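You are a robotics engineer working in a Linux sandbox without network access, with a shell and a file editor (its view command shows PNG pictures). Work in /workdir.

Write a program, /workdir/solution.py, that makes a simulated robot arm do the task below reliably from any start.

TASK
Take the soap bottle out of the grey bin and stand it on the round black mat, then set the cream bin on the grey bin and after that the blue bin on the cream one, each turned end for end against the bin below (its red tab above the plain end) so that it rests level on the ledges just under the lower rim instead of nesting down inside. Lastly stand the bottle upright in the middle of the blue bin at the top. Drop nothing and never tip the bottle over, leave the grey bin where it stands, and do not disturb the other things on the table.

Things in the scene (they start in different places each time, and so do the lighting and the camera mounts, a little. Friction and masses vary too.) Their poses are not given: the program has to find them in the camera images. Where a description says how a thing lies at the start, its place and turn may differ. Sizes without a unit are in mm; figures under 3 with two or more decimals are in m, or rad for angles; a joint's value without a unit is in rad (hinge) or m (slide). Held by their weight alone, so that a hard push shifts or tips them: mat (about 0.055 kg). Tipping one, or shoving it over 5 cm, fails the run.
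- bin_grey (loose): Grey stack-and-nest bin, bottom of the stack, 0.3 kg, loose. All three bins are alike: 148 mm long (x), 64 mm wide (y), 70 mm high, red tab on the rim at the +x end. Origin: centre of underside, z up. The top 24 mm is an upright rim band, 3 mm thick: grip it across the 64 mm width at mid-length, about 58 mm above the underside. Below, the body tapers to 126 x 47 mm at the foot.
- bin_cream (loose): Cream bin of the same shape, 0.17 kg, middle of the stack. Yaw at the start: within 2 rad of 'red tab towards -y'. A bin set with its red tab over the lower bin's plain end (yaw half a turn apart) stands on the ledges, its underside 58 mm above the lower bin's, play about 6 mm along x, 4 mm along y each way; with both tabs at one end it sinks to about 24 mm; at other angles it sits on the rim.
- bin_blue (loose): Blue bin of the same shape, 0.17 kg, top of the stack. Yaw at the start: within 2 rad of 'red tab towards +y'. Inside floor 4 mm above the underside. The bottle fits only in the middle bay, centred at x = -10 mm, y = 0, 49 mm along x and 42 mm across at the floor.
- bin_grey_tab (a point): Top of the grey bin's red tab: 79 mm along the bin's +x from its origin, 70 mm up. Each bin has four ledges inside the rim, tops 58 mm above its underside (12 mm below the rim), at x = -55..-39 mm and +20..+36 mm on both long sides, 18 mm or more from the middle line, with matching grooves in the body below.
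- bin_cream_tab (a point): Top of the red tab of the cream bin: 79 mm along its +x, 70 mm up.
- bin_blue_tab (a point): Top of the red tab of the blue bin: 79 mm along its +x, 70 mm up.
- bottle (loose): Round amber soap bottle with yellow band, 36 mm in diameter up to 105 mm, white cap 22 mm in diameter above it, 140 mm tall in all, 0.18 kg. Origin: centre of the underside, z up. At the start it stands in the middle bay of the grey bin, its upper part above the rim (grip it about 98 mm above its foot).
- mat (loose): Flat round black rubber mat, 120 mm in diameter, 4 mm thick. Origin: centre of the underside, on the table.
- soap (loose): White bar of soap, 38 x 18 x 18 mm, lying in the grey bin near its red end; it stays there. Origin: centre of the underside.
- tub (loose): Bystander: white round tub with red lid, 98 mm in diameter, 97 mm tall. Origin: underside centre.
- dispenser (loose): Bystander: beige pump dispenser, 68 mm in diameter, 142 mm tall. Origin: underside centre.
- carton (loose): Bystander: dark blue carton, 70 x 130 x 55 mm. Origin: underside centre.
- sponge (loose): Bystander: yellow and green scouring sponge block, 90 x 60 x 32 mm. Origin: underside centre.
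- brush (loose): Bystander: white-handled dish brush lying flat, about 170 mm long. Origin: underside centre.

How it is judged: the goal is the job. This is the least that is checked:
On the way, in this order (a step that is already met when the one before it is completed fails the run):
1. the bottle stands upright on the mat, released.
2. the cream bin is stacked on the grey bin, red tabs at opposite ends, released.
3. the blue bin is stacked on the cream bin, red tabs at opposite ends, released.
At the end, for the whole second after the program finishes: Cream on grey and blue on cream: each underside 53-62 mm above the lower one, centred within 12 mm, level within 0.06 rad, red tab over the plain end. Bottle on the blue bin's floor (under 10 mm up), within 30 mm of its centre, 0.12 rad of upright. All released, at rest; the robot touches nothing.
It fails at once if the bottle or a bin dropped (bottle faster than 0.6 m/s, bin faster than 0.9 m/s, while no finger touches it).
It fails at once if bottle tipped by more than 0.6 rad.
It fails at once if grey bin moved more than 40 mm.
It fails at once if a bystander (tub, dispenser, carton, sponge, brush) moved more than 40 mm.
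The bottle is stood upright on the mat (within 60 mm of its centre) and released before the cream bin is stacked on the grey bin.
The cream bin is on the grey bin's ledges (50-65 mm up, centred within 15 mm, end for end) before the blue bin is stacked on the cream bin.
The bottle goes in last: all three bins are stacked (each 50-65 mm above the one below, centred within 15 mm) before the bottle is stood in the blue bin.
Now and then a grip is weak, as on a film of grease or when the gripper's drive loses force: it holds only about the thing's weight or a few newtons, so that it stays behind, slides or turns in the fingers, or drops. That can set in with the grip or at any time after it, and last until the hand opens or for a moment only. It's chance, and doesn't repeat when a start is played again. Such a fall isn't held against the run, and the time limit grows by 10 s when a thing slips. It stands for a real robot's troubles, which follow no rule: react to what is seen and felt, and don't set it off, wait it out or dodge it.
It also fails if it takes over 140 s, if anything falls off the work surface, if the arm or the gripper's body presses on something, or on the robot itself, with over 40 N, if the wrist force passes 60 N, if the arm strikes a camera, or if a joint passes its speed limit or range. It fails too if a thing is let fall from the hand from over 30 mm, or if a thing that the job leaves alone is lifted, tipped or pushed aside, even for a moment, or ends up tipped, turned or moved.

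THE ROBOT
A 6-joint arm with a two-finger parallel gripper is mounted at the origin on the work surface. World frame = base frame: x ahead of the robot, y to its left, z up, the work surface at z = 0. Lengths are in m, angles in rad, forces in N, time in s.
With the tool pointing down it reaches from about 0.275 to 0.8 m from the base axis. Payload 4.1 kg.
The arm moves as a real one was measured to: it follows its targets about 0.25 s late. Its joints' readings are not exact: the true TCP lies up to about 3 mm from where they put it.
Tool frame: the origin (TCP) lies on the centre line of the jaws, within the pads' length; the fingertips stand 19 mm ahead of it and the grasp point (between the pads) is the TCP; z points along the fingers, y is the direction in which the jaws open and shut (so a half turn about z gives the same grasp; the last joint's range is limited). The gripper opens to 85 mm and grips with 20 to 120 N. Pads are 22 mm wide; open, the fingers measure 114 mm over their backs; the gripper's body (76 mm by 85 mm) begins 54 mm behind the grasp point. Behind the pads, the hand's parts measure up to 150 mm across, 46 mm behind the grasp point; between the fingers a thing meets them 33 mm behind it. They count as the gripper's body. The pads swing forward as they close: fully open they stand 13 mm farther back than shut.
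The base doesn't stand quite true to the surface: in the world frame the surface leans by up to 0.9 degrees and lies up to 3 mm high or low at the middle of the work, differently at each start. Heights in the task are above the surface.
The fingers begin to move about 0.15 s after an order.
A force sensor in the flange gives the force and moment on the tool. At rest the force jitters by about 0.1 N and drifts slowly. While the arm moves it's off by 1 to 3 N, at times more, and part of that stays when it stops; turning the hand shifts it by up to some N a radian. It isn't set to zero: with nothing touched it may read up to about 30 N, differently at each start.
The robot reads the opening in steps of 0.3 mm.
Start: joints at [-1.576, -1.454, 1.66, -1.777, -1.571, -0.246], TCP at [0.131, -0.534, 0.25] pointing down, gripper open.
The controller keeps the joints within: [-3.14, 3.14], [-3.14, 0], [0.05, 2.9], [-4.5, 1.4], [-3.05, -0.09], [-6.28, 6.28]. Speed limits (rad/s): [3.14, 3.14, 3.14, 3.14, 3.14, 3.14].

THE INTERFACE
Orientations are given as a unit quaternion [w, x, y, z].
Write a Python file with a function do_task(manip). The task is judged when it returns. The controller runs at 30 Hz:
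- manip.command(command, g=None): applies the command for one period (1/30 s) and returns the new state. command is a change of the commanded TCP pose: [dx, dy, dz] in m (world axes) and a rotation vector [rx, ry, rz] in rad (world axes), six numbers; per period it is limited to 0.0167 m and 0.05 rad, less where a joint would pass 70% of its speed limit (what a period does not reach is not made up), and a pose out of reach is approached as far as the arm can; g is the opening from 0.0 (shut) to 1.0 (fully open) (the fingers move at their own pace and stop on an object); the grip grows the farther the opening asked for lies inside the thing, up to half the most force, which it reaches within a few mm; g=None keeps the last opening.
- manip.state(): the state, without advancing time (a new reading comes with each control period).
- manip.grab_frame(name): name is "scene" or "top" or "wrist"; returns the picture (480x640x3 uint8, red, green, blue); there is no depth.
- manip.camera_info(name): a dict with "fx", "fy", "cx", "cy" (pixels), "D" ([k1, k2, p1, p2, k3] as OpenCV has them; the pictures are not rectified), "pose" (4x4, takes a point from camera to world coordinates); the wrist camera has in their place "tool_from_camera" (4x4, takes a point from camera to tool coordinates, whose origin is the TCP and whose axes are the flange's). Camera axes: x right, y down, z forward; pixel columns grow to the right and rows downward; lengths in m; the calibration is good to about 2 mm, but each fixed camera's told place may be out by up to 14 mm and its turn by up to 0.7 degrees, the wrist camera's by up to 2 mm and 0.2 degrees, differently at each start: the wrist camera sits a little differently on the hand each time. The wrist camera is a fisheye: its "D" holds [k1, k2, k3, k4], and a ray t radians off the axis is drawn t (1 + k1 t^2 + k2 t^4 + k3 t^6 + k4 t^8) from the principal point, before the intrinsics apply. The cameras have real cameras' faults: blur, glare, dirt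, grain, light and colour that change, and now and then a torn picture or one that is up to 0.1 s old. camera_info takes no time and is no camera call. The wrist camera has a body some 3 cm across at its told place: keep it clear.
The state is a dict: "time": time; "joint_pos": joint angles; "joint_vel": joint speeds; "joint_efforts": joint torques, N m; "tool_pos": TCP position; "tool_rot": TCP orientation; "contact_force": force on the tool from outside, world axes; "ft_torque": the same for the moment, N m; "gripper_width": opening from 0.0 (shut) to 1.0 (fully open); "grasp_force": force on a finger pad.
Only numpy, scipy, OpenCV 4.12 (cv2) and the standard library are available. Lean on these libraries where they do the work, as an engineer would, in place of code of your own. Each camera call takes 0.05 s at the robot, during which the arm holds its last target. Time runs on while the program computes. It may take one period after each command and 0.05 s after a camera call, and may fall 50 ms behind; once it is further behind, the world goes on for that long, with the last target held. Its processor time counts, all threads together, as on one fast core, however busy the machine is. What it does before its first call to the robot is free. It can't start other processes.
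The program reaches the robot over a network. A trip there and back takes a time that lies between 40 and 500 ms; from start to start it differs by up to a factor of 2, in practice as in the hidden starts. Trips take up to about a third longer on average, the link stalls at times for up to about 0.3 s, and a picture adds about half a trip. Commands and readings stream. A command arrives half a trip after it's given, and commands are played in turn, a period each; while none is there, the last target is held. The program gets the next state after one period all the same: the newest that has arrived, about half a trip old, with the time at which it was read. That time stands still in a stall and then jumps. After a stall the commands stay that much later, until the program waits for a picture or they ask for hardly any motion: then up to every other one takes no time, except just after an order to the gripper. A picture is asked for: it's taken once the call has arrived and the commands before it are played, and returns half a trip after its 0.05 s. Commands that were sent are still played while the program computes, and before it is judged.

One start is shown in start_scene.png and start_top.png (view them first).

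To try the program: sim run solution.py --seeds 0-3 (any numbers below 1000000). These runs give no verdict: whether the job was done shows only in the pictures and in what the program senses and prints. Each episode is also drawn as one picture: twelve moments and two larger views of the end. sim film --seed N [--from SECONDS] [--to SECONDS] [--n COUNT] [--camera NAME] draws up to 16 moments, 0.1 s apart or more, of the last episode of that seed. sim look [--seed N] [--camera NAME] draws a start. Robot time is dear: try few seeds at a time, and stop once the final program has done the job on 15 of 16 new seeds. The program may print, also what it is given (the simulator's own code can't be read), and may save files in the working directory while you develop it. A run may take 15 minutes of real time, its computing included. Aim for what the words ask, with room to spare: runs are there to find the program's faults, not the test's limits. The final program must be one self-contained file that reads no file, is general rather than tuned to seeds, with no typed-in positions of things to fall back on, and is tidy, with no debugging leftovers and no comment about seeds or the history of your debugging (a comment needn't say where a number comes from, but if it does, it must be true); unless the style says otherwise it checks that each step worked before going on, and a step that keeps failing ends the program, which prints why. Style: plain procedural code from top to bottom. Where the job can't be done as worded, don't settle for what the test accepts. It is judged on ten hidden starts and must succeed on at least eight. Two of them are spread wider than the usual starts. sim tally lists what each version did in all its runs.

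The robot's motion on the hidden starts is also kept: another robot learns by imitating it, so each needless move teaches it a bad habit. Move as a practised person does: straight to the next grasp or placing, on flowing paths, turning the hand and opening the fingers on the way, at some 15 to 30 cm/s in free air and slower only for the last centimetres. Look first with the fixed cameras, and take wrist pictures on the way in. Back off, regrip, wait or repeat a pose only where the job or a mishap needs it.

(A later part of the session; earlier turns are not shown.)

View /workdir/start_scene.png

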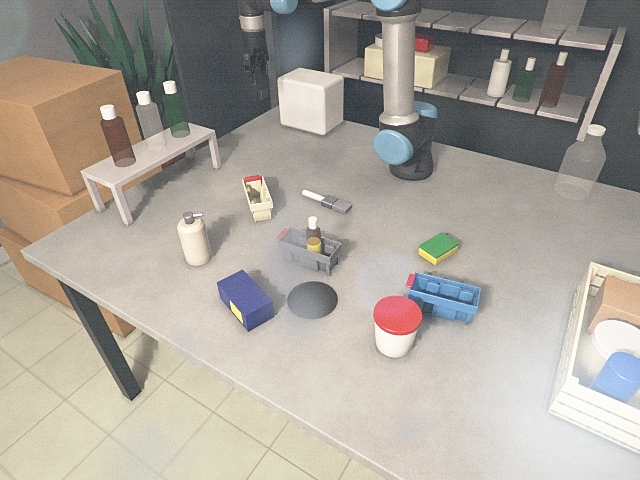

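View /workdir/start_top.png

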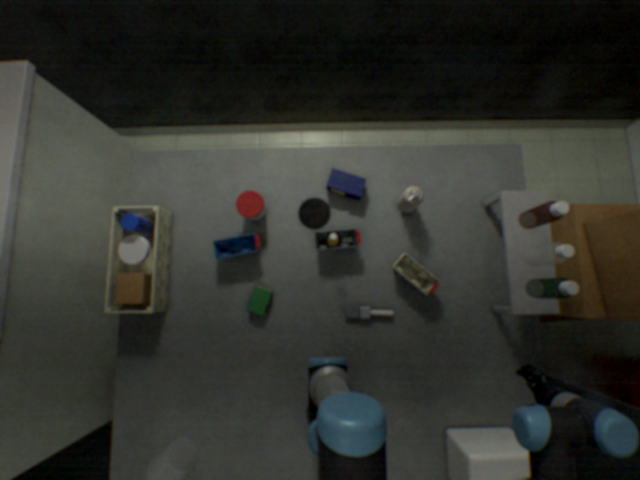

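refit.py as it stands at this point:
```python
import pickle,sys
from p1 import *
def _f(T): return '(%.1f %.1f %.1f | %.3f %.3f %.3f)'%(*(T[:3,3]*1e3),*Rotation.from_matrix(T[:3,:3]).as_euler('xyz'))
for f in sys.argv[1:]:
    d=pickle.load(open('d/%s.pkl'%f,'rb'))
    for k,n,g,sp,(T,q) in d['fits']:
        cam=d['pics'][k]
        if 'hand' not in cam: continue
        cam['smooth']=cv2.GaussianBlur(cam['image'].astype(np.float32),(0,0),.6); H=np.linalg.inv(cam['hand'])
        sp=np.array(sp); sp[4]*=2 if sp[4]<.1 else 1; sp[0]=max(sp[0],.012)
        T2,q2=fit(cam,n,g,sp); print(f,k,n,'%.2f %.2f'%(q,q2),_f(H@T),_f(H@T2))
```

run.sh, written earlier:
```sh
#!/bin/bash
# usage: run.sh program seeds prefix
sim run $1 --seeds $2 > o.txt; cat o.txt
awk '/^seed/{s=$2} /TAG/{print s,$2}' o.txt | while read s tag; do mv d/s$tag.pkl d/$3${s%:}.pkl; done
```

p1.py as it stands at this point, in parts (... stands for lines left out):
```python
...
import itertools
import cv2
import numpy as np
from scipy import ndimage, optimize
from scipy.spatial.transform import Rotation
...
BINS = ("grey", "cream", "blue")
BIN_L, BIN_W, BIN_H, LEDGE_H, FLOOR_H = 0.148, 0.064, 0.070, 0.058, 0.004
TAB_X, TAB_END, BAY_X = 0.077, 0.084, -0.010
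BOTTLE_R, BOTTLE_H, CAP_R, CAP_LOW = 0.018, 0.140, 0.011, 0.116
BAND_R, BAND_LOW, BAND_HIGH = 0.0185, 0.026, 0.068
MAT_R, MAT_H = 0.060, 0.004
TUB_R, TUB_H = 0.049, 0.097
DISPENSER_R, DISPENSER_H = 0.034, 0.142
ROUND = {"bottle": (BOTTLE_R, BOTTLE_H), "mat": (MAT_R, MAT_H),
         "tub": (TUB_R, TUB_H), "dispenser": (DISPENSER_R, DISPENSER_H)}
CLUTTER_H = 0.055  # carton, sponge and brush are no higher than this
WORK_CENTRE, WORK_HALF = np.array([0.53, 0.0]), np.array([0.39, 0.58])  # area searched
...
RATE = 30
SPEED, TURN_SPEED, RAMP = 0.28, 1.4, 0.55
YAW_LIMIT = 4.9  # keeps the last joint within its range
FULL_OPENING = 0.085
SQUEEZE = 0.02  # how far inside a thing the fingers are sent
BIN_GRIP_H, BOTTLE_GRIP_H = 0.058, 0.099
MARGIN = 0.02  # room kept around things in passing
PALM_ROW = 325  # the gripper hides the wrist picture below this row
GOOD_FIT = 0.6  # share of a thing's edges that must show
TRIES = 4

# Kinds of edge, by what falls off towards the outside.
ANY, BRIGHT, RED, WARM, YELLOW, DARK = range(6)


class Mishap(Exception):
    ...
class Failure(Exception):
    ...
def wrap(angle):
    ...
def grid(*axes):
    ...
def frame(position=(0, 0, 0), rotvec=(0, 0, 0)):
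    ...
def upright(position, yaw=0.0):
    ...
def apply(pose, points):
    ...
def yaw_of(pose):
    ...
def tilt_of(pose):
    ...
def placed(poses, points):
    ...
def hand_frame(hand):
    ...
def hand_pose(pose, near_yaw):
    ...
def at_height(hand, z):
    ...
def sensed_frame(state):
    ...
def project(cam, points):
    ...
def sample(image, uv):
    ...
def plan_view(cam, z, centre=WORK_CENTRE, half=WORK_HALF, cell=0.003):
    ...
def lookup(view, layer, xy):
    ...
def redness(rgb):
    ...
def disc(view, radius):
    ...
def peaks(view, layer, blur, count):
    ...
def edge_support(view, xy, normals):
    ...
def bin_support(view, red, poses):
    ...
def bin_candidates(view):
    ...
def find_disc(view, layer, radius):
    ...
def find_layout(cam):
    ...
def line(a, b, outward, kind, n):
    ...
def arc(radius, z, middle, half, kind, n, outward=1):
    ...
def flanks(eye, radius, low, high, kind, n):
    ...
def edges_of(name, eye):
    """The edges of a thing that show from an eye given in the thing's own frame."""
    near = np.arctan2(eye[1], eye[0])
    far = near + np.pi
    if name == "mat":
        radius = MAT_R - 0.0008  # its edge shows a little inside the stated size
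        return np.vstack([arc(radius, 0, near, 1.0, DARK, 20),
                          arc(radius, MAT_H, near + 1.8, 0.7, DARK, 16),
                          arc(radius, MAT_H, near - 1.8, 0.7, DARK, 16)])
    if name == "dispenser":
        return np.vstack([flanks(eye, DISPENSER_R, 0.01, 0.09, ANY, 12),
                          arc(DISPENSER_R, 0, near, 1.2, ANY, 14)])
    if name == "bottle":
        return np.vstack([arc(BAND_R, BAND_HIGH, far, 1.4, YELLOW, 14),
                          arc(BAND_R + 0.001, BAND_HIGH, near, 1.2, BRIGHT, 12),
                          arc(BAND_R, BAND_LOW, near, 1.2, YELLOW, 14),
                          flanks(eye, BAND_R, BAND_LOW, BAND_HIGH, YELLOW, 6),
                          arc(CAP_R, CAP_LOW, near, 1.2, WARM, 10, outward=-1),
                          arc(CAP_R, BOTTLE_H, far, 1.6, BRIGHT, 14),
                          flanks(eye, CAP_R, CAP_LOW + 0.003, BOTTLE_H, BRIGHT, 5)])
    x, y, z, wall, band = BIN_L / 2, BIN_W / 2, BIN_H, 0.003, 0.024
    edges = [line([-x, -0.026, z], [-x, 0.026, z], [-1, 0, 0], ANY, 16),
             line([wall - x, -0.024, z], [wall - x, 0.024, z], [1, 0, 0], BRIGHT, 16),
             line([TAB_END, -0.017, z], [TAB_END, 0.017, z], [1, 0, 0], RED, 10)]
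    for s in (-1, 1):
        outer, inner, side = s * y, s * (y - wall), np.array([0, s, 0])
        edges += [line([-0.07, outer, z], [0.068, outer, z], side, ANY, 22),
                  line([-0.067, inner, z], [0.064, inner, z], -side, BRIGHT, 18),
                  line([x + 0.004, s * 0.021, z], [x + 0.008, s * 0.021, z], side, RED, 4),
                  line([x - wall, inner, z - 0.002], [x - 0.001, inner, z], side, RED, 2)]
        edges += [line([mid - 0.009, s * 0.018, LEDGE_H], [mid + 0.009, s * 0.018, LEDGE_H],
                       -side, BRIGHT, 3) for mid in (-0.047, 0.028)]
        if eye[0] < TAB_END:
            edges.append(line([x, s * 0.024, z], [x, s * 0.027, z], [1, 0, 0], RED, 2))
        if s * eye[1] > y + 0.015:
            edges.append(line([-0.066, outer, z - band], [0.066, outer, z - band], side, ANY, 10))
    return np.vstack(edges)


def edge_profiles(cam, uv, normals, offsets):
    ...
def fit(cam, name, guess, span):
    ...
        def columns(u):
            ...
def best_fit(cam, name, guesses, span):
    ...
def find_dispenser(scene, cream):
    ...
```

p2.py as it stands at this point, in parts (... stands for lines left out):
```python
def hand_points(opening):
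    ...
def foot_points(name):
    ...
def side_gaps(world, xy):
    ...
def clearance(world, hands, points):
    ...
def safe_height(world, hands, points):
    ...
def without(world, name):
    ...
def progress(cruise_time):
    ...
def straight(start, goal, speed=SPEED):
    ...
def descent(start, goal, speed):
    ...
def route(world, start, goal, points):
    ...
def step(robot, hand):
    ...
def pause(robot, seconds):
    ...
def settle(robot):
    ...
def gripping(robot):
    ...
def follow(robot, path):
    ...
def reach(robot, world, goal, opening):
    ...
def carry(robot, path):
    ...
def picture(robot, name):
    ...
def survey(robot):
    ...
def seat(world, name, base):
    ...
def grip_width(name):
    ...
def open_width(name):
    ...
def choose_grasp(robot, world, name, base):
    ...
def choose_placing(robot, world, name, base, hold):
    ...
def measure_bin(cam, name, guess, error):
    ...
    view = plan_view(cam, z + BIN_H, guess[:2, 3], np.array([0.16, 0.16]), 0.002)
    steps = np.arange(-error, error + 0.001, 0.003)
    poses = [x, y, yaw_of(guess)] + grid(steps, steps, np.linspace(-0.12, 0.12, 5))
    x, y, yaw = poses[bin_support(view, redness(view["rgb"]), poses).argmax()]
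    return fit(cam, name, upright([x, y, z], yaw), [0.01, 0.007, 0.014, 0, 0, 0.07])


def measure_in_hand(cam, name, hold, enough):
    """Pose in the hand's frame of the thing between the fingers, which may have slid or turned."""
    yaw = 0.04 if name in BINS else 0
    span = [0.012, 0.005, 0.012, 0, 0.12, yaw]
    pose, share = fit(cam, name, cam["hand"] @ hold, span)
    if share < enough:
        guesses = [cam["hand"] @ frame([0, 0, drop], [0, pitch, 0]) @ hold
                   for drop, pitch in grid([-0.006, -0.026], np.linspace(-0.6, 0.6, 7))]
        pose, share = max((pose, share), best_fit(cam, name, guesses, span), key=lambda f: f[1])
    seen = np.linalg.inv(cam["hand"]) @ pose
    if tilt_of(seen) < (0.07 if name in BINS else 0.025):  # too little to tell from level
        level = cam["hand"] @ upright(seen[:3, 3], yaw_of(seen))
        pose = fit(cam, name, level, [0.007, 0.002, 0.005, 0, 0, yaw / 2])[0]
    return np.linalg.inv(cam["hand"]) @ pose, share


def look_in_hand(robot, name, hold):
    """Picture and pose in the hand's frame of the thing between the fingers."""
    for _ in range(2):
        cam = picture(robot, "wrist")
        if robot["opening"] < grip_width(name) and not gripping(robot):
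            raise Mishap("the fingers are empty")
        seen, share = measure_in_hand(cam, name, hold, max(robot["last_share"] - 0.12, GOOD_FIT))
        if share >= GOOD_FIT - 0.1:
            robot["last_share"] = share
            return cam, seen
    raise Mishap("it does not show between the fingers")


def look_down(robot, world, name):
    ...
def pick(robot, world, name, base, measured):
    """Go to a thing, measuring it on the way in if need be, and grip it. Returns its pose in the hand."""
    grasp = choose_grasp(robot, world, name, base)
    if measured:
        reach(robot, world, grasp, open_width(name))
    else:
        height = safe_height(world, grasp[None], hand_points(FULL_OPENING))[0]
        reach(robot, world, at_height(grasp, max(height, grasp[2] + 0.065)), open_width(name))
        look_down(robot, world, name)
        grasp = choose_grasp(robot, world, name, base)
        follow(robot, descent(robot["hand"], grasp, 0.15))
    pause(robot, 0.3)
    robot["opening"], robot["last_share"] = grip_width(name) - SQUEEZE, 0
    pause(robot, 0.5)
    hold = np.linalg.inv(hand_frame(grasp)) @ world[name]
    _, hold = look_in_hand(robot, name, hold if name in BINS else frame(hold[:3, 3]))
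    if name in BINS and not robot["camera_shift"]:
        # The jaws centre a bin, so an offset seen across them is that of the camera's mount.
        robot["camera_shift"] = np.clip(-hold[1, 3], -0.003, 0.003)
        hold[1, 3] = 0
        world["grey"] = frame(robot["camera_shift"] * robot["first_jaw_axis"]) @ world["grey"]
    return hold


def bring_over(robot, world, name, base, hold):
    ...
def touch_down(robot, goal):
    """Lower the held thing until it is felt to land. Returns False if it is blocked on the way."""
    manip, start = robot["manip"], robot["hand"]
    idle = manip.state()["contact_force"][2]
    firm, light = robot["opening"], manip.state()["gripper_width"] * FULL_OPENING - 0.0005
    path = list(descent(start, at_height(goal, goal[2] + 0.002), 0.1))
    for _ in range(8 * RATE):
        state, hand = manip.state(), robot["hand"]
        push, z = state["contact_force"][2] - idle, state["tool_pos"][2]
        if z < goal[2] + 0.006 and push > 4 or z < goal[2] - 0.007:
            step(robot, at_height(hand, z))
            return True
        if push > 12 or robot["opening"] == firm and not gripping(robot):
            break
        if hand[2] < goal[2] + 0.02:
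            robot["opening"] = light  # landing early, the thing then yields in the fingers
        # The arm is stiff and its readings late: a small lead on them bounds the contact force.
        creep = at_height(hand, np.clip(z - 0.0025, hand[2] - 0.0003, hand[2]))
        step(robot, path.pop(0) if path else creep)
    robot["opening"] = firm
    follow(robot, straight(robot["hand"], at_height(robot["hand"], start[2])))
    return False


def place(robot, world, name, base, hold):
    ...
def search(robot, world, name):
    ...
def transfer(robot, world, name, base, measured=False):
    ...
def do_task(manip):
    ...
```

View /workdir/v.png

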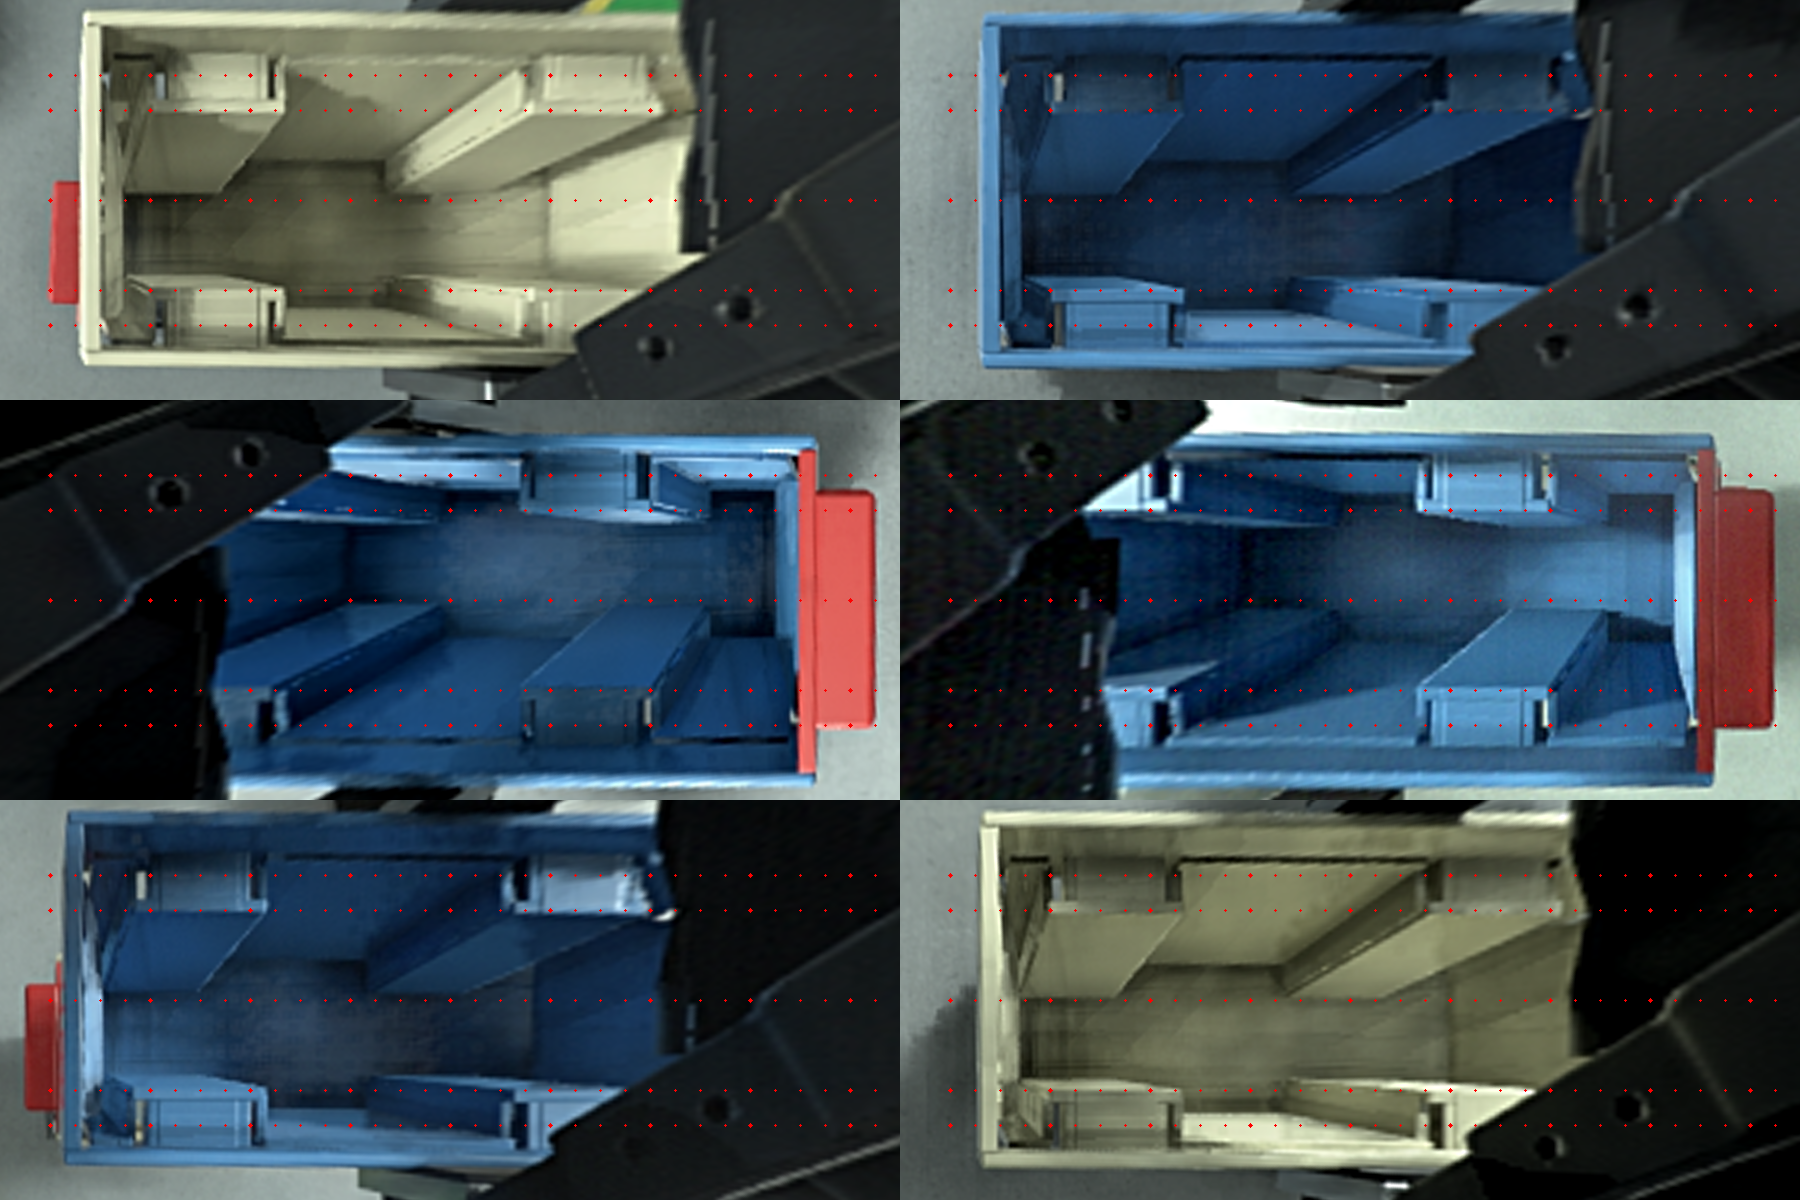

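```bash
cd /workdir; python3 - <<'E'
s=open('p1.py').read()
a=s.index("        edges += [line([mid - 0.009");b=s.index("        if eye[0] < TAB_END")
s=s[:a]+'''        for ledge in grid([-0.047, 0.028], [s * 0.018], [LEDGE_H]):
            edges.append(line(ledge - 0.009 * ahead, ledge + 0.009 * ahead, -side, BRIGHT, 3))
            for at, towards in ((-0.012, 1), (-0.01, -1), (0.01, 1), (0.012, -1)):
                slit = ledge + at * ahead
                edges.append(line(slit + 0.004 * side, slit + 0.008 * side, towards * ahead, ANY, 3))
'''+s[b:]
s=s.replace("""    edges = [line([-x, -0.026, z], [-x, 0.026, z], [-1, 0, 0], ANY, 16),""","""    ahead = np.array([1, 0, 0])
    edges = [line([-x, -0.026, z], [-x, 0.026, z], -ahead, ANY, 16),""").replace("z], [1, 0, 0],","z], ahead,")
open('p1.py','w').write(s)
s=open('p2.py').read()
a=s.index("def measure_in_hand(");b=s.index("def look_in_hand")
s=s[:a]+'''def measure_in_hand(cam, name, hold, enough):
    """Pose in the hand's frame of the thing between the fingers, which may have slid or turned."""
    hand, yaw = cam["hand"], 0.04 if name in BINS else 0
    sliding, turning = [0.01, 0.004, 0.01, 0, 0, yaw], [0.012, 0.002, 0.012, 0, 0.12, yaw / 2]
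    slid = fit(cam, name, hand @ hold, sliding)
    turned = fit(cam, name, slid[0], turning)
    if max(slid[1], turned[1]) < enough:
        guesses = [hand @ frame([0, 0, drop], [0, pitch, 0]) @ hold
                   for drop, pitch in grid([-0.006, -0.026], np.linspace(-0.6, 0.6, 7))]
        turned = best_fit(cam, name, guesses, turning)
        level = fit(cam, name, upright(turned[0][:3, 3], yaw_of(turned[0])), sliding)
        slid = max(slid, level, key=lambda f: f[1])
    clearly = tilt_of(np.linalg.inv(slid[0]) @ turned[0]) > (0.06 if name in BINS else 0.025)
    pose, share = turned if clearly and turned[1] > slid[1] else slid
    return np.linalg.inv(hand) @ pose, share


'''+s[b:]
s=s.replace('''    firm, light = robot["opening"], manip.state()["gripper_width"] * FULL_OPENING - 0.0005
''','').replace('''robot["opening"] == firm and not''','not').replace('''        if hand[2] < goal[2] + 0.02:
            robot["opening"] = light  # landing early, the thing then yields in the fingers
''','').replace('''    robot["opening"] = firm
''','')
s=s.replace('''        reach(robot, world, at_height(grasp, max(height, grasp[2] + 0.065)), open_width(name))
        look_down(robot, world, name)
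        grasp = choose_grasp(robot, world, name, base)
''','''        over = at_height(grasp, max(height, grasp[2] + 0.065))
        reach(robot, world, over, max(robot["opening"], open_width(name)))
        look_down(robot, world, name)
        grasp, robot["opening"] = choose_grasp(robot, world, name, base), open_width(name)
''')
open('p2.py','w').write(s)
E
cat p1.py p2.py > sol.py
cat > refit.py <<'E'
import pickle,sys
from sol import *
def _f(T): return '(%.1f %.1f %.1f | %.3f %.3f)'%(*(T[:3,3]*1e3),*Rotation.from_matrix(T[:3,:3]).as_euler('xyz')[1:])
rng=np.random.default_rng(0)
for f in sys.argv[1:]:
    d=pickle.load(open('d/%s.pkl'%f,'rb')); last={}
    for k,n,g,sp,r in d['fits']: last[k,n]=r
    for (k,n),(T,q) in last.items():
        cam=d['pics'][k]
        if 'hand' not in cam or n not in BINS: continue
        cam['smooth']=cv2.GaussianBlur(cam['image'].astype(np.float32),(0,0),.6); H=np.linalg.inv(cam['hand']); R=[]
        for j in range(4):
            if (H@T)[2,3]>-.09: R.append(measure_in_hand(cam,n,frame(rng.uniform(-1,1,3)*[.005,.002,.006])@upright((H@T)[:3,3],yaw_of(H@T)),.6))
            else: P,s=measure_bin(cam,n,T@upright(rng.uniform(-1,1,3)*[.015,.015,.008],rng.uniform(-.1,.1)),.03); R.append((H@P,s))
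        sp=np.ptp([r[0][:3,3] for r in R],axis=0)*1e3
        print(f,k,n,'%.2f'%q,_f(H@T),'->',_f(R[0][0]),'q%.2f'%min(r[1] for r in R),sp.round(1),'<<<' if sp.max()>1.5 else '')
E
python3 refit.py b8 b9 b10 b11 a0
```

```text
b8 2 grey 0.77 (-0.8 -5.7 -170.7 | 0.000 3.132) -> (0.6 -5.9 -169.8 | 0.000 3.134) q0.69 [0.2 0.1 0.4] 
b8 6 cream 0.88 (-4.9 6.7 -121.9 | -0.000 3.140) -> (-4.7 6.9 -123.3 | -0.000 3.138) q0.82 [0.1 0.2 1.1] 
b8 7 cream 0.69 (0.3 0.4 -68.0 | 0.000 -3.139) -> (0.9 1.3 -58.1 | 0.000 -3.142) q0.63 [0.2 0.2 1.7] <<<
b8 8 cream 0.98 (1.2 1.0 -58.9 | 0.000 3.137) -> (1.3 1.2 -58.7 | 0.000 3.135) q0.87 [0.1 0.1 0.2] 
b8 9 cream 0.99 (2.1 0.8 -58.9 | 0.000 -3.140) -> (2.1 0.7 -59.0 | 0.000 -3.141) q0.90 [0.  0.2 0.1] 
b8 10 blue 0.94 (3.6 5.5 -121.7 | 0.000 3.133) -> (3.6 5.5 -121.8 | 0.000 3.136) q0.90 [0.1 0.2 0.5] 
b8 11 blue 0.87 (-0.5 1.3 -60.0 | 0.000 -3.141) -> (-0.4 1.3 -59.3 | 0.000 -3.141) q0.79 [0.  0.1 0.1] 
b8 12 blue 0.72 (-4.0 1.2 -59.5 | 0.000 3.135) -> (-0.3 0.8 -58.9 | 0.000 3.138) q0.72 [0.1 0.1 0.3] 
b8 13 blue 0.82 (-4.6 1.1 -58.1 | 0.000 3.136) -> (-1.3 0.9 -58.0 | 0.000 3.139) q0.73 [0.1 0.1 0.2] 
b9 2 grey 0.84 (20.7 4.8 -170.3 | 0.000 0.001) -> (20.7 4.7 -170.0 | 0.000 -0.000) q0.76 [0.3 0.2 0.2] 
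b9 6 cream 0.87 (-3.5 4.4 -118.8 | -0.000 3.112) -> (-3.5 4.5 -120.0 | -0.000 3.112) q0.81 [0.1 0.1 0.6] 
b9 7 cream 0.79 (-0.5 0.1 -59.2 | 0.000 -3.140) -> (-0.5 0.4 -59.6 | 0.000 3.141) q0.75 [0.1 0.2 0.2] 
b9 8 cream 0.76 (-0.6 0.1 -59.2 | 0.000 -3.141) -> (-0.5 0.2 -59.6 | 0.000 -3.141) q0.71 [0.1 0.  0.2] 
b9 9 cream 0.81 (-0.8 0.4 -59.0 | 0.000 -3.139) -> (-0.8 0.5 -59.5 | 0.000 -3.139) q0.77 [0.1 0.1 0.4] 
b9 10 blue 0.91 (4.5 -1.1 -124.2 | -0.000 -3.120) -> (4.7 -1.1 -124.1 | -0.000 -3.121) q0.89 [0.2 0.2 0.5] 
b9 11 blue 0.80 (-0.1 -0.2 -58.4 | 0.000 -3.137) -> (-0.0 -0.0 -58.8 | 0.000 -3.140) q0.74 [0.1 0.1 0.4] 
b9 12 blue 0.82 (0.3 -0.9 -57.1 | 0.000 3.139) -> (0.4 -0.8 -58.1 | 0.000 -3.140) q0.74 [0.3 0.9 1. ] 
b9 13 blue 0.86 (2.1 -1.1 -57.9 | 0.000 3.140) -> (2.1 -1.2 -58.4 | 0.000 3.141) q0.85 [0.  0.3 0.2] 
b10 2 grey 0.72 (11.1 9.4 -168.7 | 0.000 0.028) -> (11.0 9.5 -169.2 | 0.000 0.028) q0.67 [0.2 0.1 1. ] 
b10 6 cream 0.90 (-0.3 -3.4 -122.9 | -0.000 3.108) -> (-0.2 -3.4 -123.0 | -0.000 3.107) q0.88 [0.1 0.1 0.5] 
b10 7 cream 0.82 (0.0 2.4 -59.0 | 0.000 3.141) -> (0.1 2.3 -59.0 | 0.000 -3.139) q0.72 [0.1 0.1 0.3] 
b10 8 cream 0.73 (0.5 -0.5 -58.3 | 0.000 -3.136) -> (0.4 -0.5 -58.5 | 0.000 -3.138) q0.69 [0.1 0.2 0.3] 
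b10 9 cream 0.74 (-0.5 -0.3 -58.3 | 0.000 -3.139) -> (-0.5 -0.1 -58.6 | 0.000 -3.141) q0.74 [0.1 0.1 0.2] 
b10 10 blue 0.97 (2.2 0.4 -125.1 | 0.000 -0.021) -> (2.7 0.3 -124.5 | 0.000 -0.021) q0.89 [0.3 0.1 0.6] 
b10 11 blue 0.91 (0.5 -0.2 -59.1 | 0.000 0.003) -> (0.1 -0.2 -59.2 | 0.000 0.001) q0.90 [0.2 0.1 0.2] 
b10 12 blue 0.78 (0.7 -0.5 -59.2 | 0.000 0.009) -> (-0.0 -0.8 -58.3 | 0.000 0.007) q0.80 [0.2 0.5 0.6] 
b10 13 blue 0.88 (-0.4 -0.5 -58.8 | 0.000 0.007) -> (-1.1 -0.3 -58.7 | 0.000 0.004) q0.88 [0.1 0.2 0.3] 
b11 2 grey 0.77 (-1.2 4.3 -172.0 | 0.000 -3.134) -> (-1.0 4.3 -172.3 | 0.000 -3.134) q0.75 [0.1 0.1 0.8] 
b11 6 cream 0.85 (-33.6 1.8 -125.2 | -0.000 0.047) -> (-34.1 1.7 -124.6 | -0.000 0.048) q0.87 [0.1 0.1 0.5] 
b11 7 cream 0.80 (-39.3 0.9 -58.7 | 0.000 -0.008) -> (-39.3 0.9 -58.1 | 0.000 -0.008) q0.71 [0.1 0.1 0.2] 
b11 8 cream 0.89 (-39.3 -1.3 -58.8 | 0.000 0.009) -> (-39.3 -1.1 -59.0 | 0.000 0.005) q0.75 [0.2 0.2 0.4] 
b11 9 cream 0.96 (-39.1 -0.8 -58.6 | 0.000 0.009) -> (-39.3 -1.2 -58.2 | 0.000 0.014) q0.81 [0.1 0.3 0.2] 
b11 10 blue 0.93 (1.0 -2.5 -123.1 | -0.000 -0.030) -> (0.9 -2.6 -123.1 | -0.000 -0.030) q0.86 [0.4 0.1 0.8] 
b11 11 blue 0.86 (-0.3 -0.4 -59.1 | 0.000 0.003) -> (-0.4 -0.4 -59.0 | 0.000 0.000) q0.79 [0.1 0.1 0.3] 
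b11 12 blue 0.90 (-0.6 -0.6 -58.9 | 0.000 -0.004) -> (-1.1 -0.6 -58.9 | 0.000 -0.004) q0.90 [0.1 0.1 0.3] 
b11 13 blue 0.91 (0.8 -0.0 -59.7 | 0.000 -0.006) -> (-0.7 -0.1 -59.7 | 0.000 -0.004) q0.87 [0.3 0.3 0.8] 
a0 2 grey 0.72 (-21.3 5.0 -183.7 | -0.000 -3.119) -> (-21.1 5.0 -183.5 | -0.000 -3.118) q0.70 [0.2 0.1 1.1] 
a0 6 grey 0.89 (5.4 2.3 -124.2 | -0.000 -0.013) -> (5.7 2.3 -124.3 | -0.000 -0.012) q0.82 [0.3 0.1 0.6] 
a0 7 cream 0.74 (-0.3 0.0 -59.4 | -0.004 -0.002) -> (-1.0 -0.3 -58.5 | 0.000 0.003) q0.71 [0.1 0.3 0.3] 
a0 8 cream 0.73 (0.1 -0.0 -59.6 | -0.009 -0.001) -> (-1.0 -0.2 -58.7 | 0.000 0.001) q0.74 [0.1 0.2 0.1] 
a0 9 cream 0.71 (-1.0 0.7 -58.7 | 0.000 -0.003) -> (-1.1 0.3 -58.7 | 0.000 0.001) q0.77 [0.  0.1 0.4] 
a0 10 grey 0.89 (-8.1 -3.2 -127.0 | -0.000 0.027) -> (-7.9 -2.7 -128.0 | -0.000 0.017) q0.75 [0.1 0.1 0.2] 
a0 11 blue 0.59 (-1.9 0.7 -53.5 | -0.014 -0.025) -> (7.0 0.7 -54.7 | 0.000 -0.028) q0.60 [0.2 0.3 2.2] <<<
a0 12 blue 0.88 (8.5 0.3 -53.5 | -0.023 -0.034) -> (6.6 -0.0 -52.2 | 0.000 -0.026) q0.83 [0.1 0.5 0.6] 
a0 13 blue 0.77 (5.0 -1.1 -52.2 | 0.000 -0.020) -> (5.0 -1.2 -51.9 | 0.000 -0.021) q0.73 [0.1 0.3 0.6]
```

```bash
cd /workdir; sed -i 's/^GOOD_FIT = 0.6 /GOOD_FIT = 0.55 /' p1.py; sed -i 's/share >= GOOD_FIT - 0.1:/share >= GOOD_FIT - 0.08:/; s/- 0.12, GOOD_FIT/- 0.15, GOOD_FIT/' p2.py; cat p1.py p2.py > solution.py; cat solution.py dev.py > trial.py
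cat > brief.sh <<'E'
sed -E 's/ world \([^)]*\)//; s/\) hand \([^)]*\) w.*/)/; s/ \| -?0.000 -?0.000 [-0-9.]+\)/)/; s/peaks \([^)]*\)//; s/   in hand//' o.txt | grep -vE "TAG|printed" | awk '/^seed|Done|Stopp|Moving|Trace|Error|\{/{printf "\n%s\n",$0;next}{gsub(/^ +/,"");printf "%s; ",$0}' | grep -v '^$'
E
./run.sh trial.py 12-19 c >/dev/null; bash brief.sh
```

```text
seed 12: ran (53.38 s, 2.02 s of it while the program computed)
  : {'wrist_N': 19.66, 'joint_speed': 0.57}
5.2 #2 grey q0.77 (565.4 -42.0 1.8); 5.2 #2 bottle q0.71 (574.4 -36.4 5.8); 7.5 #3 bottle q0.88 n2 (-1.4 0.9 -101.0) w33.8 f60; 10.5 #4 bottle q0.90 n2 (-0.7 1.4 -100.2) w33.8 f60; 10.5 #4 mat q0.96 (686.9 67.9 1.6); TOUCH True -0.4 f60; 13.6 #5 bottle q0.91 n2 (-1.9 0.8 -101.1) w54.1 f0; 16.9 #6 cream q0.98 (604.5 -209.1 2.3); 19.2 #7 cream q0.87 n2 (0.5 0.6 -58.6) w62.7 f71; 23.9 #8 cream q0.81 n2 (0.3 0.4 -58.6) w62.7 f70; TOUCH True 0.0 f70; 27.3 #9 cream q0.80 n2 (0.1 -0.7 -57.8) w77.1 f0; 30.8 #10 blue q0.96 (465.0 285.0 -1.9); 33.3 #11 blue q0.86 n2 (-0.7 0.3 -59.5) w62.7 f70; 36.3 #12 blue q0.82 n2 (-0.7 0.5 -59.1) w62.7 f69; TOUCH True -1.2 f70; 40.1 #13 blue q0.84 n2 (-0.9 -0.1 -59.9) w77.1 f0; 43.5 #14 bottle q0.91 n2 (0.6 0.4 -98.0) w35.4 f11; 46.5 #15 bottle q0.88 n2 (0.1 0.6 -100.1) w33.8 f62; TOUCH True -0.5 f62; 50.6 #16 bottle q0.72 n2 (-0.5 0.0 -101.0) w54.1 f0; 
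    Done: the bins are stacked and the bottle stands in the blue one.
seed 13: ran (53.53 s, 1.92 s of it while the program computed)
  : {'wrist_N': 22.73, 'joint_speed': 0.61}
5.4 #2 grey q0.76 (497.9 84.4 1.2); 5.4 #2 bottle q0.80 (490.2 94.0 5.2); 7.7 #3 bottle q0.97 n2 (-2.5 0.6 -103.5) w33.8 f60; 10.8 #4 bottle q0.91 n2 (-1.7 -0.1 -101.4) w33.8 f60; 10.8 #4 mat q0.98 (679.0 18.9 -2.0); TOUCH True -1.2 f60; 14.3 #5 bottle q0.97 n2 (-1.1 0.1 -102.5) w54.1 f0; 18.4 #6 cream q0.90 (424.1 -414.3 -1.0); 20.8 #7 cream q0.86 n2 (-0.6 -0.3 -58.7) w62.7 f70; 24.6 #8 cream q0.93 n2 (-1.0 -0.1 -59.2) w62.7 f69; TOUCH True -0.5 f70; 28.1 #9 cream q0.85 n2 (-2.1 -0.7 -58.8) w77.1 f0; 31.1 #10 blue q0.93 (475.9 315.1 0.8); 33.5 #11 blue q0.83 n2 (-1.0 0.3 -59.3) w62.7 f68; 36.6 #12 blue q0.79 n2 (-0.6 0.3 -59.6) w62.7 f67; TOUCH True -2.2 f68; 40.5 #13 blue q0.78 n2 (-1.1 0.2 -58.9) w77.1 f0; 44.0 #14 bottle q0.86 n2 (-1.4 -0.0 -96.2) w34.1 f60; 47.1 #15 bottle q0.86 n2 (-1.6 0.2 -96.5) w34.1 f60; TOUCH True 1.5 f60; 50.7 #16 bottle q0.94 n2 (-2.8 -0.2 -97.3) w54.1 f0; 
    Done: the bins are stacked and the bottle stands in the blue one.
seed 14: ran (57.52 s, 1.98 s of it while the program computed)
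  : {'wrist_N': 27.61, 'joint_speed': 0.52}
5.8 #2 grey q0.69 (563.4 -78.9 -0.8); 5.8 #2 bottle q0.87 (563.6 -68.9 3.2); 8.3 #3 bottle q0.91 n2 (-1.2 0.7 -100.6) w33.8 f60; 11.6 #4 bottle q0.94 n2 (-0.6 0.5 -99.9) w33.8 f60; 11.6 #4 mat q0.98 (699.2 -74.2 0.4); TOUCH True -0.9 f60; 15.4 #5 bottle q0.93 n2 (-0.6 0.1 -99.6) w54.1 f0; 19.1 #6 cream q0.94 (628.5 223.3 -3.1); 21.8 #7 cream q0.84 n2 (-0.0 0.2 -57.9) w62.7 f70; 24.9 #8 cream q0.81 n2 (-0.1 0.3 -58.2) w62.7 f70; TOUCH True -0.5 f70; 28.9 #9 cream q0.85 n2 (0.4 0.6 -58.2) w77.1 f0; 32.5 #10 blue q0.90 (433.9 -317.3 -1.9); 35.1 #11 blue q0.86 n2 (-0.1 0.3 -58.0) w62.7 f69; 39.1 #12 blue q0.83 n2 (0.0 -0.2 -57.6) w62.7 f68; TOUCH True 0.1 f69; 43.0 #13 blue q0.81 n2 (0.2 0.6 -58.0) w77.1 f0; 46.4 #14 bottle q0.89 n2 (-3.3 0.1 -100.4) w35.0 f16; 49.5 #15 bottle q0.83 n2 (-4.1 0.2 -101.5) w33.8 f60; TOUCH True -1.4 f61; 54.3 #16 bottle q0.85 n2 (-4.2 -0.0 -100.9) w54.1 f0; 
    Done: the bins are stacked and the bottle stands in the blue one.
seed 15: ran (58.08 s, 3.37 s of it while the program computed)
  : {'wrist_N': 26.31, 'joint_speed': 0.44}
5.8 #2 grey q0.75 (501.1 4.6 -4.3); 5.8 #2 bottle q0.84 (510.2 6.9 -0.3); 8.4 #3 bottle q0.82 n2 (-1.5 2.7 -99.7) w34.1 f60; 12.0 #4 bottle q0.90 n2 (-0.2 2.4 -97.5) w33.8 f60; 12.0 #4 mat q0.96 (638.4 85.0 -1.7); TOUCH True 0.3 f61; 15.4 #5 bottle q0.91 n2 (-0.7 1.5 -97.2) w54.1 f0; 19.3 #6 cream q0.90 (487.7 423.0 1.5); 21.8 #7 cream q0.91 n2 (0.5 2.4 -59.5) w62.7 f71; 26.7 #8 cream q0.74 n17 (0.1 0.4 -59.6) w62.7 f70; TOUCH True 0.8 f71; 30.4 #9 cream q0.80 n2 (-0.9 1.9 -59.7) w77.1 f0; 34.2 #10 blue q0.92 (607.6 -371.6 -7.0); 36.8 #11 blue q0.82 n2 (-0.1 0.3 -60.1) w62.4 f71; 40.2 #12 blue q0.83 n2 (-0.0 0.2 -60.5) w62.4 f70; TOUCH True -0.1 f71; 44.0 #13 blue q0.85 n2 (-1.0 -0.8 -60.0) w77.1 f0; 47.5 #14 bottle q0.87 n2 (-0.1 -0.4 -100.7) w33.8 f60; 50.7 #15 bottle q0.85 n2 (0.0 -0.7 -100.3) w33.8 f60; TOUCH True 0.4 f60; 55.0 #16 bottle q0.84 n2 (-1.5 -2.4 -103.7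) w54.1 f0; 
    Done: the bins are stacked and the bottle stands in the blue one.
seed 16: ran (62.65 s, 2.53 s of it while the program computed)
  : {'wrist_N': 25.51, 'joint_speed': 0.46}
5.8 #2 grey q0.69 (543.7 68.3 2.2); 5.8 #2 bottle q0.92 (552.8 65.2 6.2); 8.1 #3 bottle q0.99 n2 (-2.0 1.2 -101.3) w33.8 f60; 11.4 #4 bottle q0.94 n2 (-1.2 0.6 -100.1) w33.8 f60; 11.4 #4 mat q0.98 (705.5 122.2 0.7); TOUCH True -0.1 f60; 14.7 #5 bottle q1.00 n2 (-0.7 0.5 -100.3) w54.1 f0; 18.9 #6 cream q0.95 (444.2 -298.0 4.6); 21.3 #7 cream q0.95 n2 (-0.3 0.8 -59.2) w62.7 f70; 24.4 #8 cream q0.90 n2 (-0.4 0.2 -59.4) w62.7 f68; TOUCH True -0.9 f69; 28.3 #9 cream q0.94 n2 (0.3 0.1 -58.9) w77.1 f0; 31.5 #10 blue q0.90 (433.4 303.1 0.9); 33.9 #11 blue q0.82 n2 (0.1 0.5 -59.8) w63.7 f8; 
    Moving the blue onto the cream: it slipped out of the fingers.
37.6 #12 blue q0.93 (435.1 304.1 0.2 | -0.022 -0.007 1.714); 37.7 #12 blue q0.39 (434.1 287.4 26.9 | 0.003 -0.022 1.718); 39.7 #13 blue q0.95 (433.9 303.1 0.6); 42.2 #14 blue q0.87 n2 (0.0 0.5 -60.0) w62.7 f69; 45.2 #15 blue q0.86 n2 (-0.1 0.4 -64.3) w62.4 f74; TOUCH True -1.5 f74; 49.0 #16 blue q0.91 n2 (0.8 0.3 -63.0) w77.1 f0; 52.6 #17 bottle q0.93 n2 (0.2 -0.1 -99.5) w33.8 f60; 55.5 #18 bottle q0.99 n2 (0.2 0.1 -99.5) w33.8 f60; TOUCH True -0.2 f60; 59.7 #19 bottle q0.94 n2 (-0.7 -0.5 -101.6) w54.1 f0; 
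    Done: the bins are stacked and the bottle stands in the blue one.
seed 17: ran (57.02 s, 2.06 s of it while the program computed)
  : {'wrist_N': 25.97, 'joint_speed': 0.39}
5.7 #2 grey q0.76 (576.5 -80.1 0.5); 5.7 #2 bottle q0.76 (577.7 -90.5 4.5); 8.3 #3 bottle q0.88 n2 (-2.3 1.1 -100.0 | 0.000 0.027 -0.000) w33.8 f60; 11.7 #4 bottle q0.91 n2 (-1.2 0.8 -98.4 | -0.000 0.027 -0.000) w33.8 f60; 11.7 #4 mat q0.96 (634.6 81.7 2.1); TOUCH True 1.8 f60; 14.8 #5 bottle q0.91 n2 (-1.3 0.2 -99.8 | 0.000 0.027 -0.000) w54.1 f0; 18.7 #6 cream q0.95 (506.0 435.8 5.4); 21.2 #7 cream q0.85 n2 (0.1 0.9 -59.4) w62.7 f70; 25.0 #8 cream q0.84 n2 (0.1 0.4 -59.1) w62.7 f69; TOUCH True -1.0 f70; 29.1 #9 cream q0.81 n2 (0.8 -0.3 -59.9) w77.1 f0; 32.7 #10 blue q0.98 (450.1 -329.0 -3.8); 35.2 #11 blue q0.83 n2 (0.4 0.3 -59.5) w62.7 f68; 38.5 #12 blue q0.79 n2 (0.3 0.5 -59.8) w62.7 f67; TOUCH True -0.1 f68; 42.4 #13 blue q0.80 n2 (0.7 0.0 -59.8) w77.1 f0; 45.9 #14 bottle q0.87 n2 (0.8 -0.2 -101.5) w33.8 f60; 49.3 #15 bottle q0.86 n2 (0.7 0.2 -101.8) w33.8 f60; TOUCH True -0.6 f60; 54.0 #16 bottle q0.83 n2 (-0.4 0.2 -103.9) w54.1 f0; 
    Done: the bins are stacked and the bottle stands in the blue one.
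seed 18: ran (61.33 s, 1.91 s of it while the program computed)
  : {'wrist_N': 23.0, 'joint_speed': 0.49}
6.6 #2 grey q0.82 (572.1 137.7 2.7); 6.6 #2 bottle q0.76 (577.6 144.8 6.7); 9.2 #3 bottle q0.94 n2 (-0.9 0.8 -102.3) w33.8 f60; 12.8 #4 bottle q0.93 n2 (-0.1 0.6 -101.0) w33.8 f60; 12.8 #4 mat q0.98 (700.5 -25.8 4.3); TOUCH True -2.2 f60; 17.0 #5 bottle q0.96 n2 (-0.9 0.1 -101.4) w54.1 f0; 21.4 #6 cream q0.90 (529.1 416.0 2.5); 24.0 #7 cream q0.79 n2 (0.1 0.1 -59.2) w62.4 f71; 28.9 #8 cream q0.76 n2 (0.3 0.4 -60.1) w62.4 f70; TOUCH True -0.5 f70; 33.2 #9 cream q0.77 n2 (-0.6 -0.6 -59.4) w77.1 f0; 36.9 #10 blue q0.93 (593.0 -250.3 1.0); 39.5 #11 blue q0.82 n2 (-0.5 0.6 -59.3) w62.7 f70; 43.0 #12 blue q0.75 n2 (-0.5 -0.3 -58.7) w62.7 f69; TOUCH True -1.1 f70; 47.6 #13 blue q0.75 n2 (-0.3 0.8 -59.0) w77.1 f0; 51.4 #14 bottle q0.86 n2 (-3.1 0.1 -96.5) w34.1 f60; 54.4 #15 bottle q0.82 n2 (-3.1 -0.1 -96.5) w33.8 f60; TOUCH True 2.5 f60; 58.2 #16 bottle q0.83 n2 (-4.6 0.5 -99.7) w54.1 f0; 
    Done: the bins are stacked and the bottle stands in the blue one.
seed 19: ran (59.08 s, 2.04 s of it while the program computed)
  : {'wrist_N': 31.0, 'joint_speed': 0.58}
5.8 #2 grey q0.72 (453.5 50.3 -1.5); 5.8 #2 bottle q0.76 (448.5 41.4 2.5); 8.5 #3 bottle q0.90 n2 (-0.6 1.7 -100.7) w34.1 f59; 11.7 #4 bottle q0.88 n2 (-0.4 1.6 -100.4) w33.8 f60; 11.7 #4 mat q1.00 (539.7 -53.9 -1.2); TOUCH True -1.4 f60; 15.8 #5 bottle q0.91 n2 (-1.5 1.5 -103.0) w54.1 f0; 19.6 #6 cream q0.95 (413.7 230.5 -1.7); 22.1 #7 cream q0.94 n2 (-0.1 1.9 -59.0) w62.7 f69; 27.2 #8 cream q0.87 n2 (0.1 -0.1 -58.9) w62.7 f68; TOUCH True -1.1 f68; 31.4 #9 cream q0.82 n2 (-0.9 -0.8 -59.1) w77.1 f0; 34.9 #10 blue q0.94 (522.7 -224.1 -5.4); 37.6 #11 blue q0.87 n2 (-0.6 0.1 -58.3) w62.7 f69; 41.2 #12 blue q0.75 n2 (-0.7 0.3 -57.9) w62.7 f68; TOUCH True 0.7 f68; 44.9 #13 blue q0.82 n2 (1.5 0.2 -59.0) w77.1 f0; 48.5 #14 bottle q0.85 n2 (1.2 -0.6 -96.5) w34.1 f59; 51.6 #15 bottle q0.84 n2 (0.6 -0.6 -97.2) w34.1 f60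; TOUCH True 0.4 f60; 56.0 #16 bottle q0.87 n2 (-0.2 -2.4 -99.5) w54.1 f0; 
    Done: the bins are stacked and the bottle stands in the blue one.
seed 12 drawn, picture: /workdir/pics/film_40_12.png
seed 13 drawn, picture: /workdir/pics/film_40_13.png
seed 14 drawn, picture: /workdir/pics/film_40_14.png
seed 15 drawn, picture: /workdir/pics/film_40_15.png
seed 16 drawn, picture: /workdir/pics/film_40_16.png
seed 17 drawn, picture: /workdir/pics/film_40_17.png
seed 18 drawn, picture: /workdir/pics/film_40_18.png
seed 19 drawn, picture: /workdir/pics/film_40_19.png
8 run;
```

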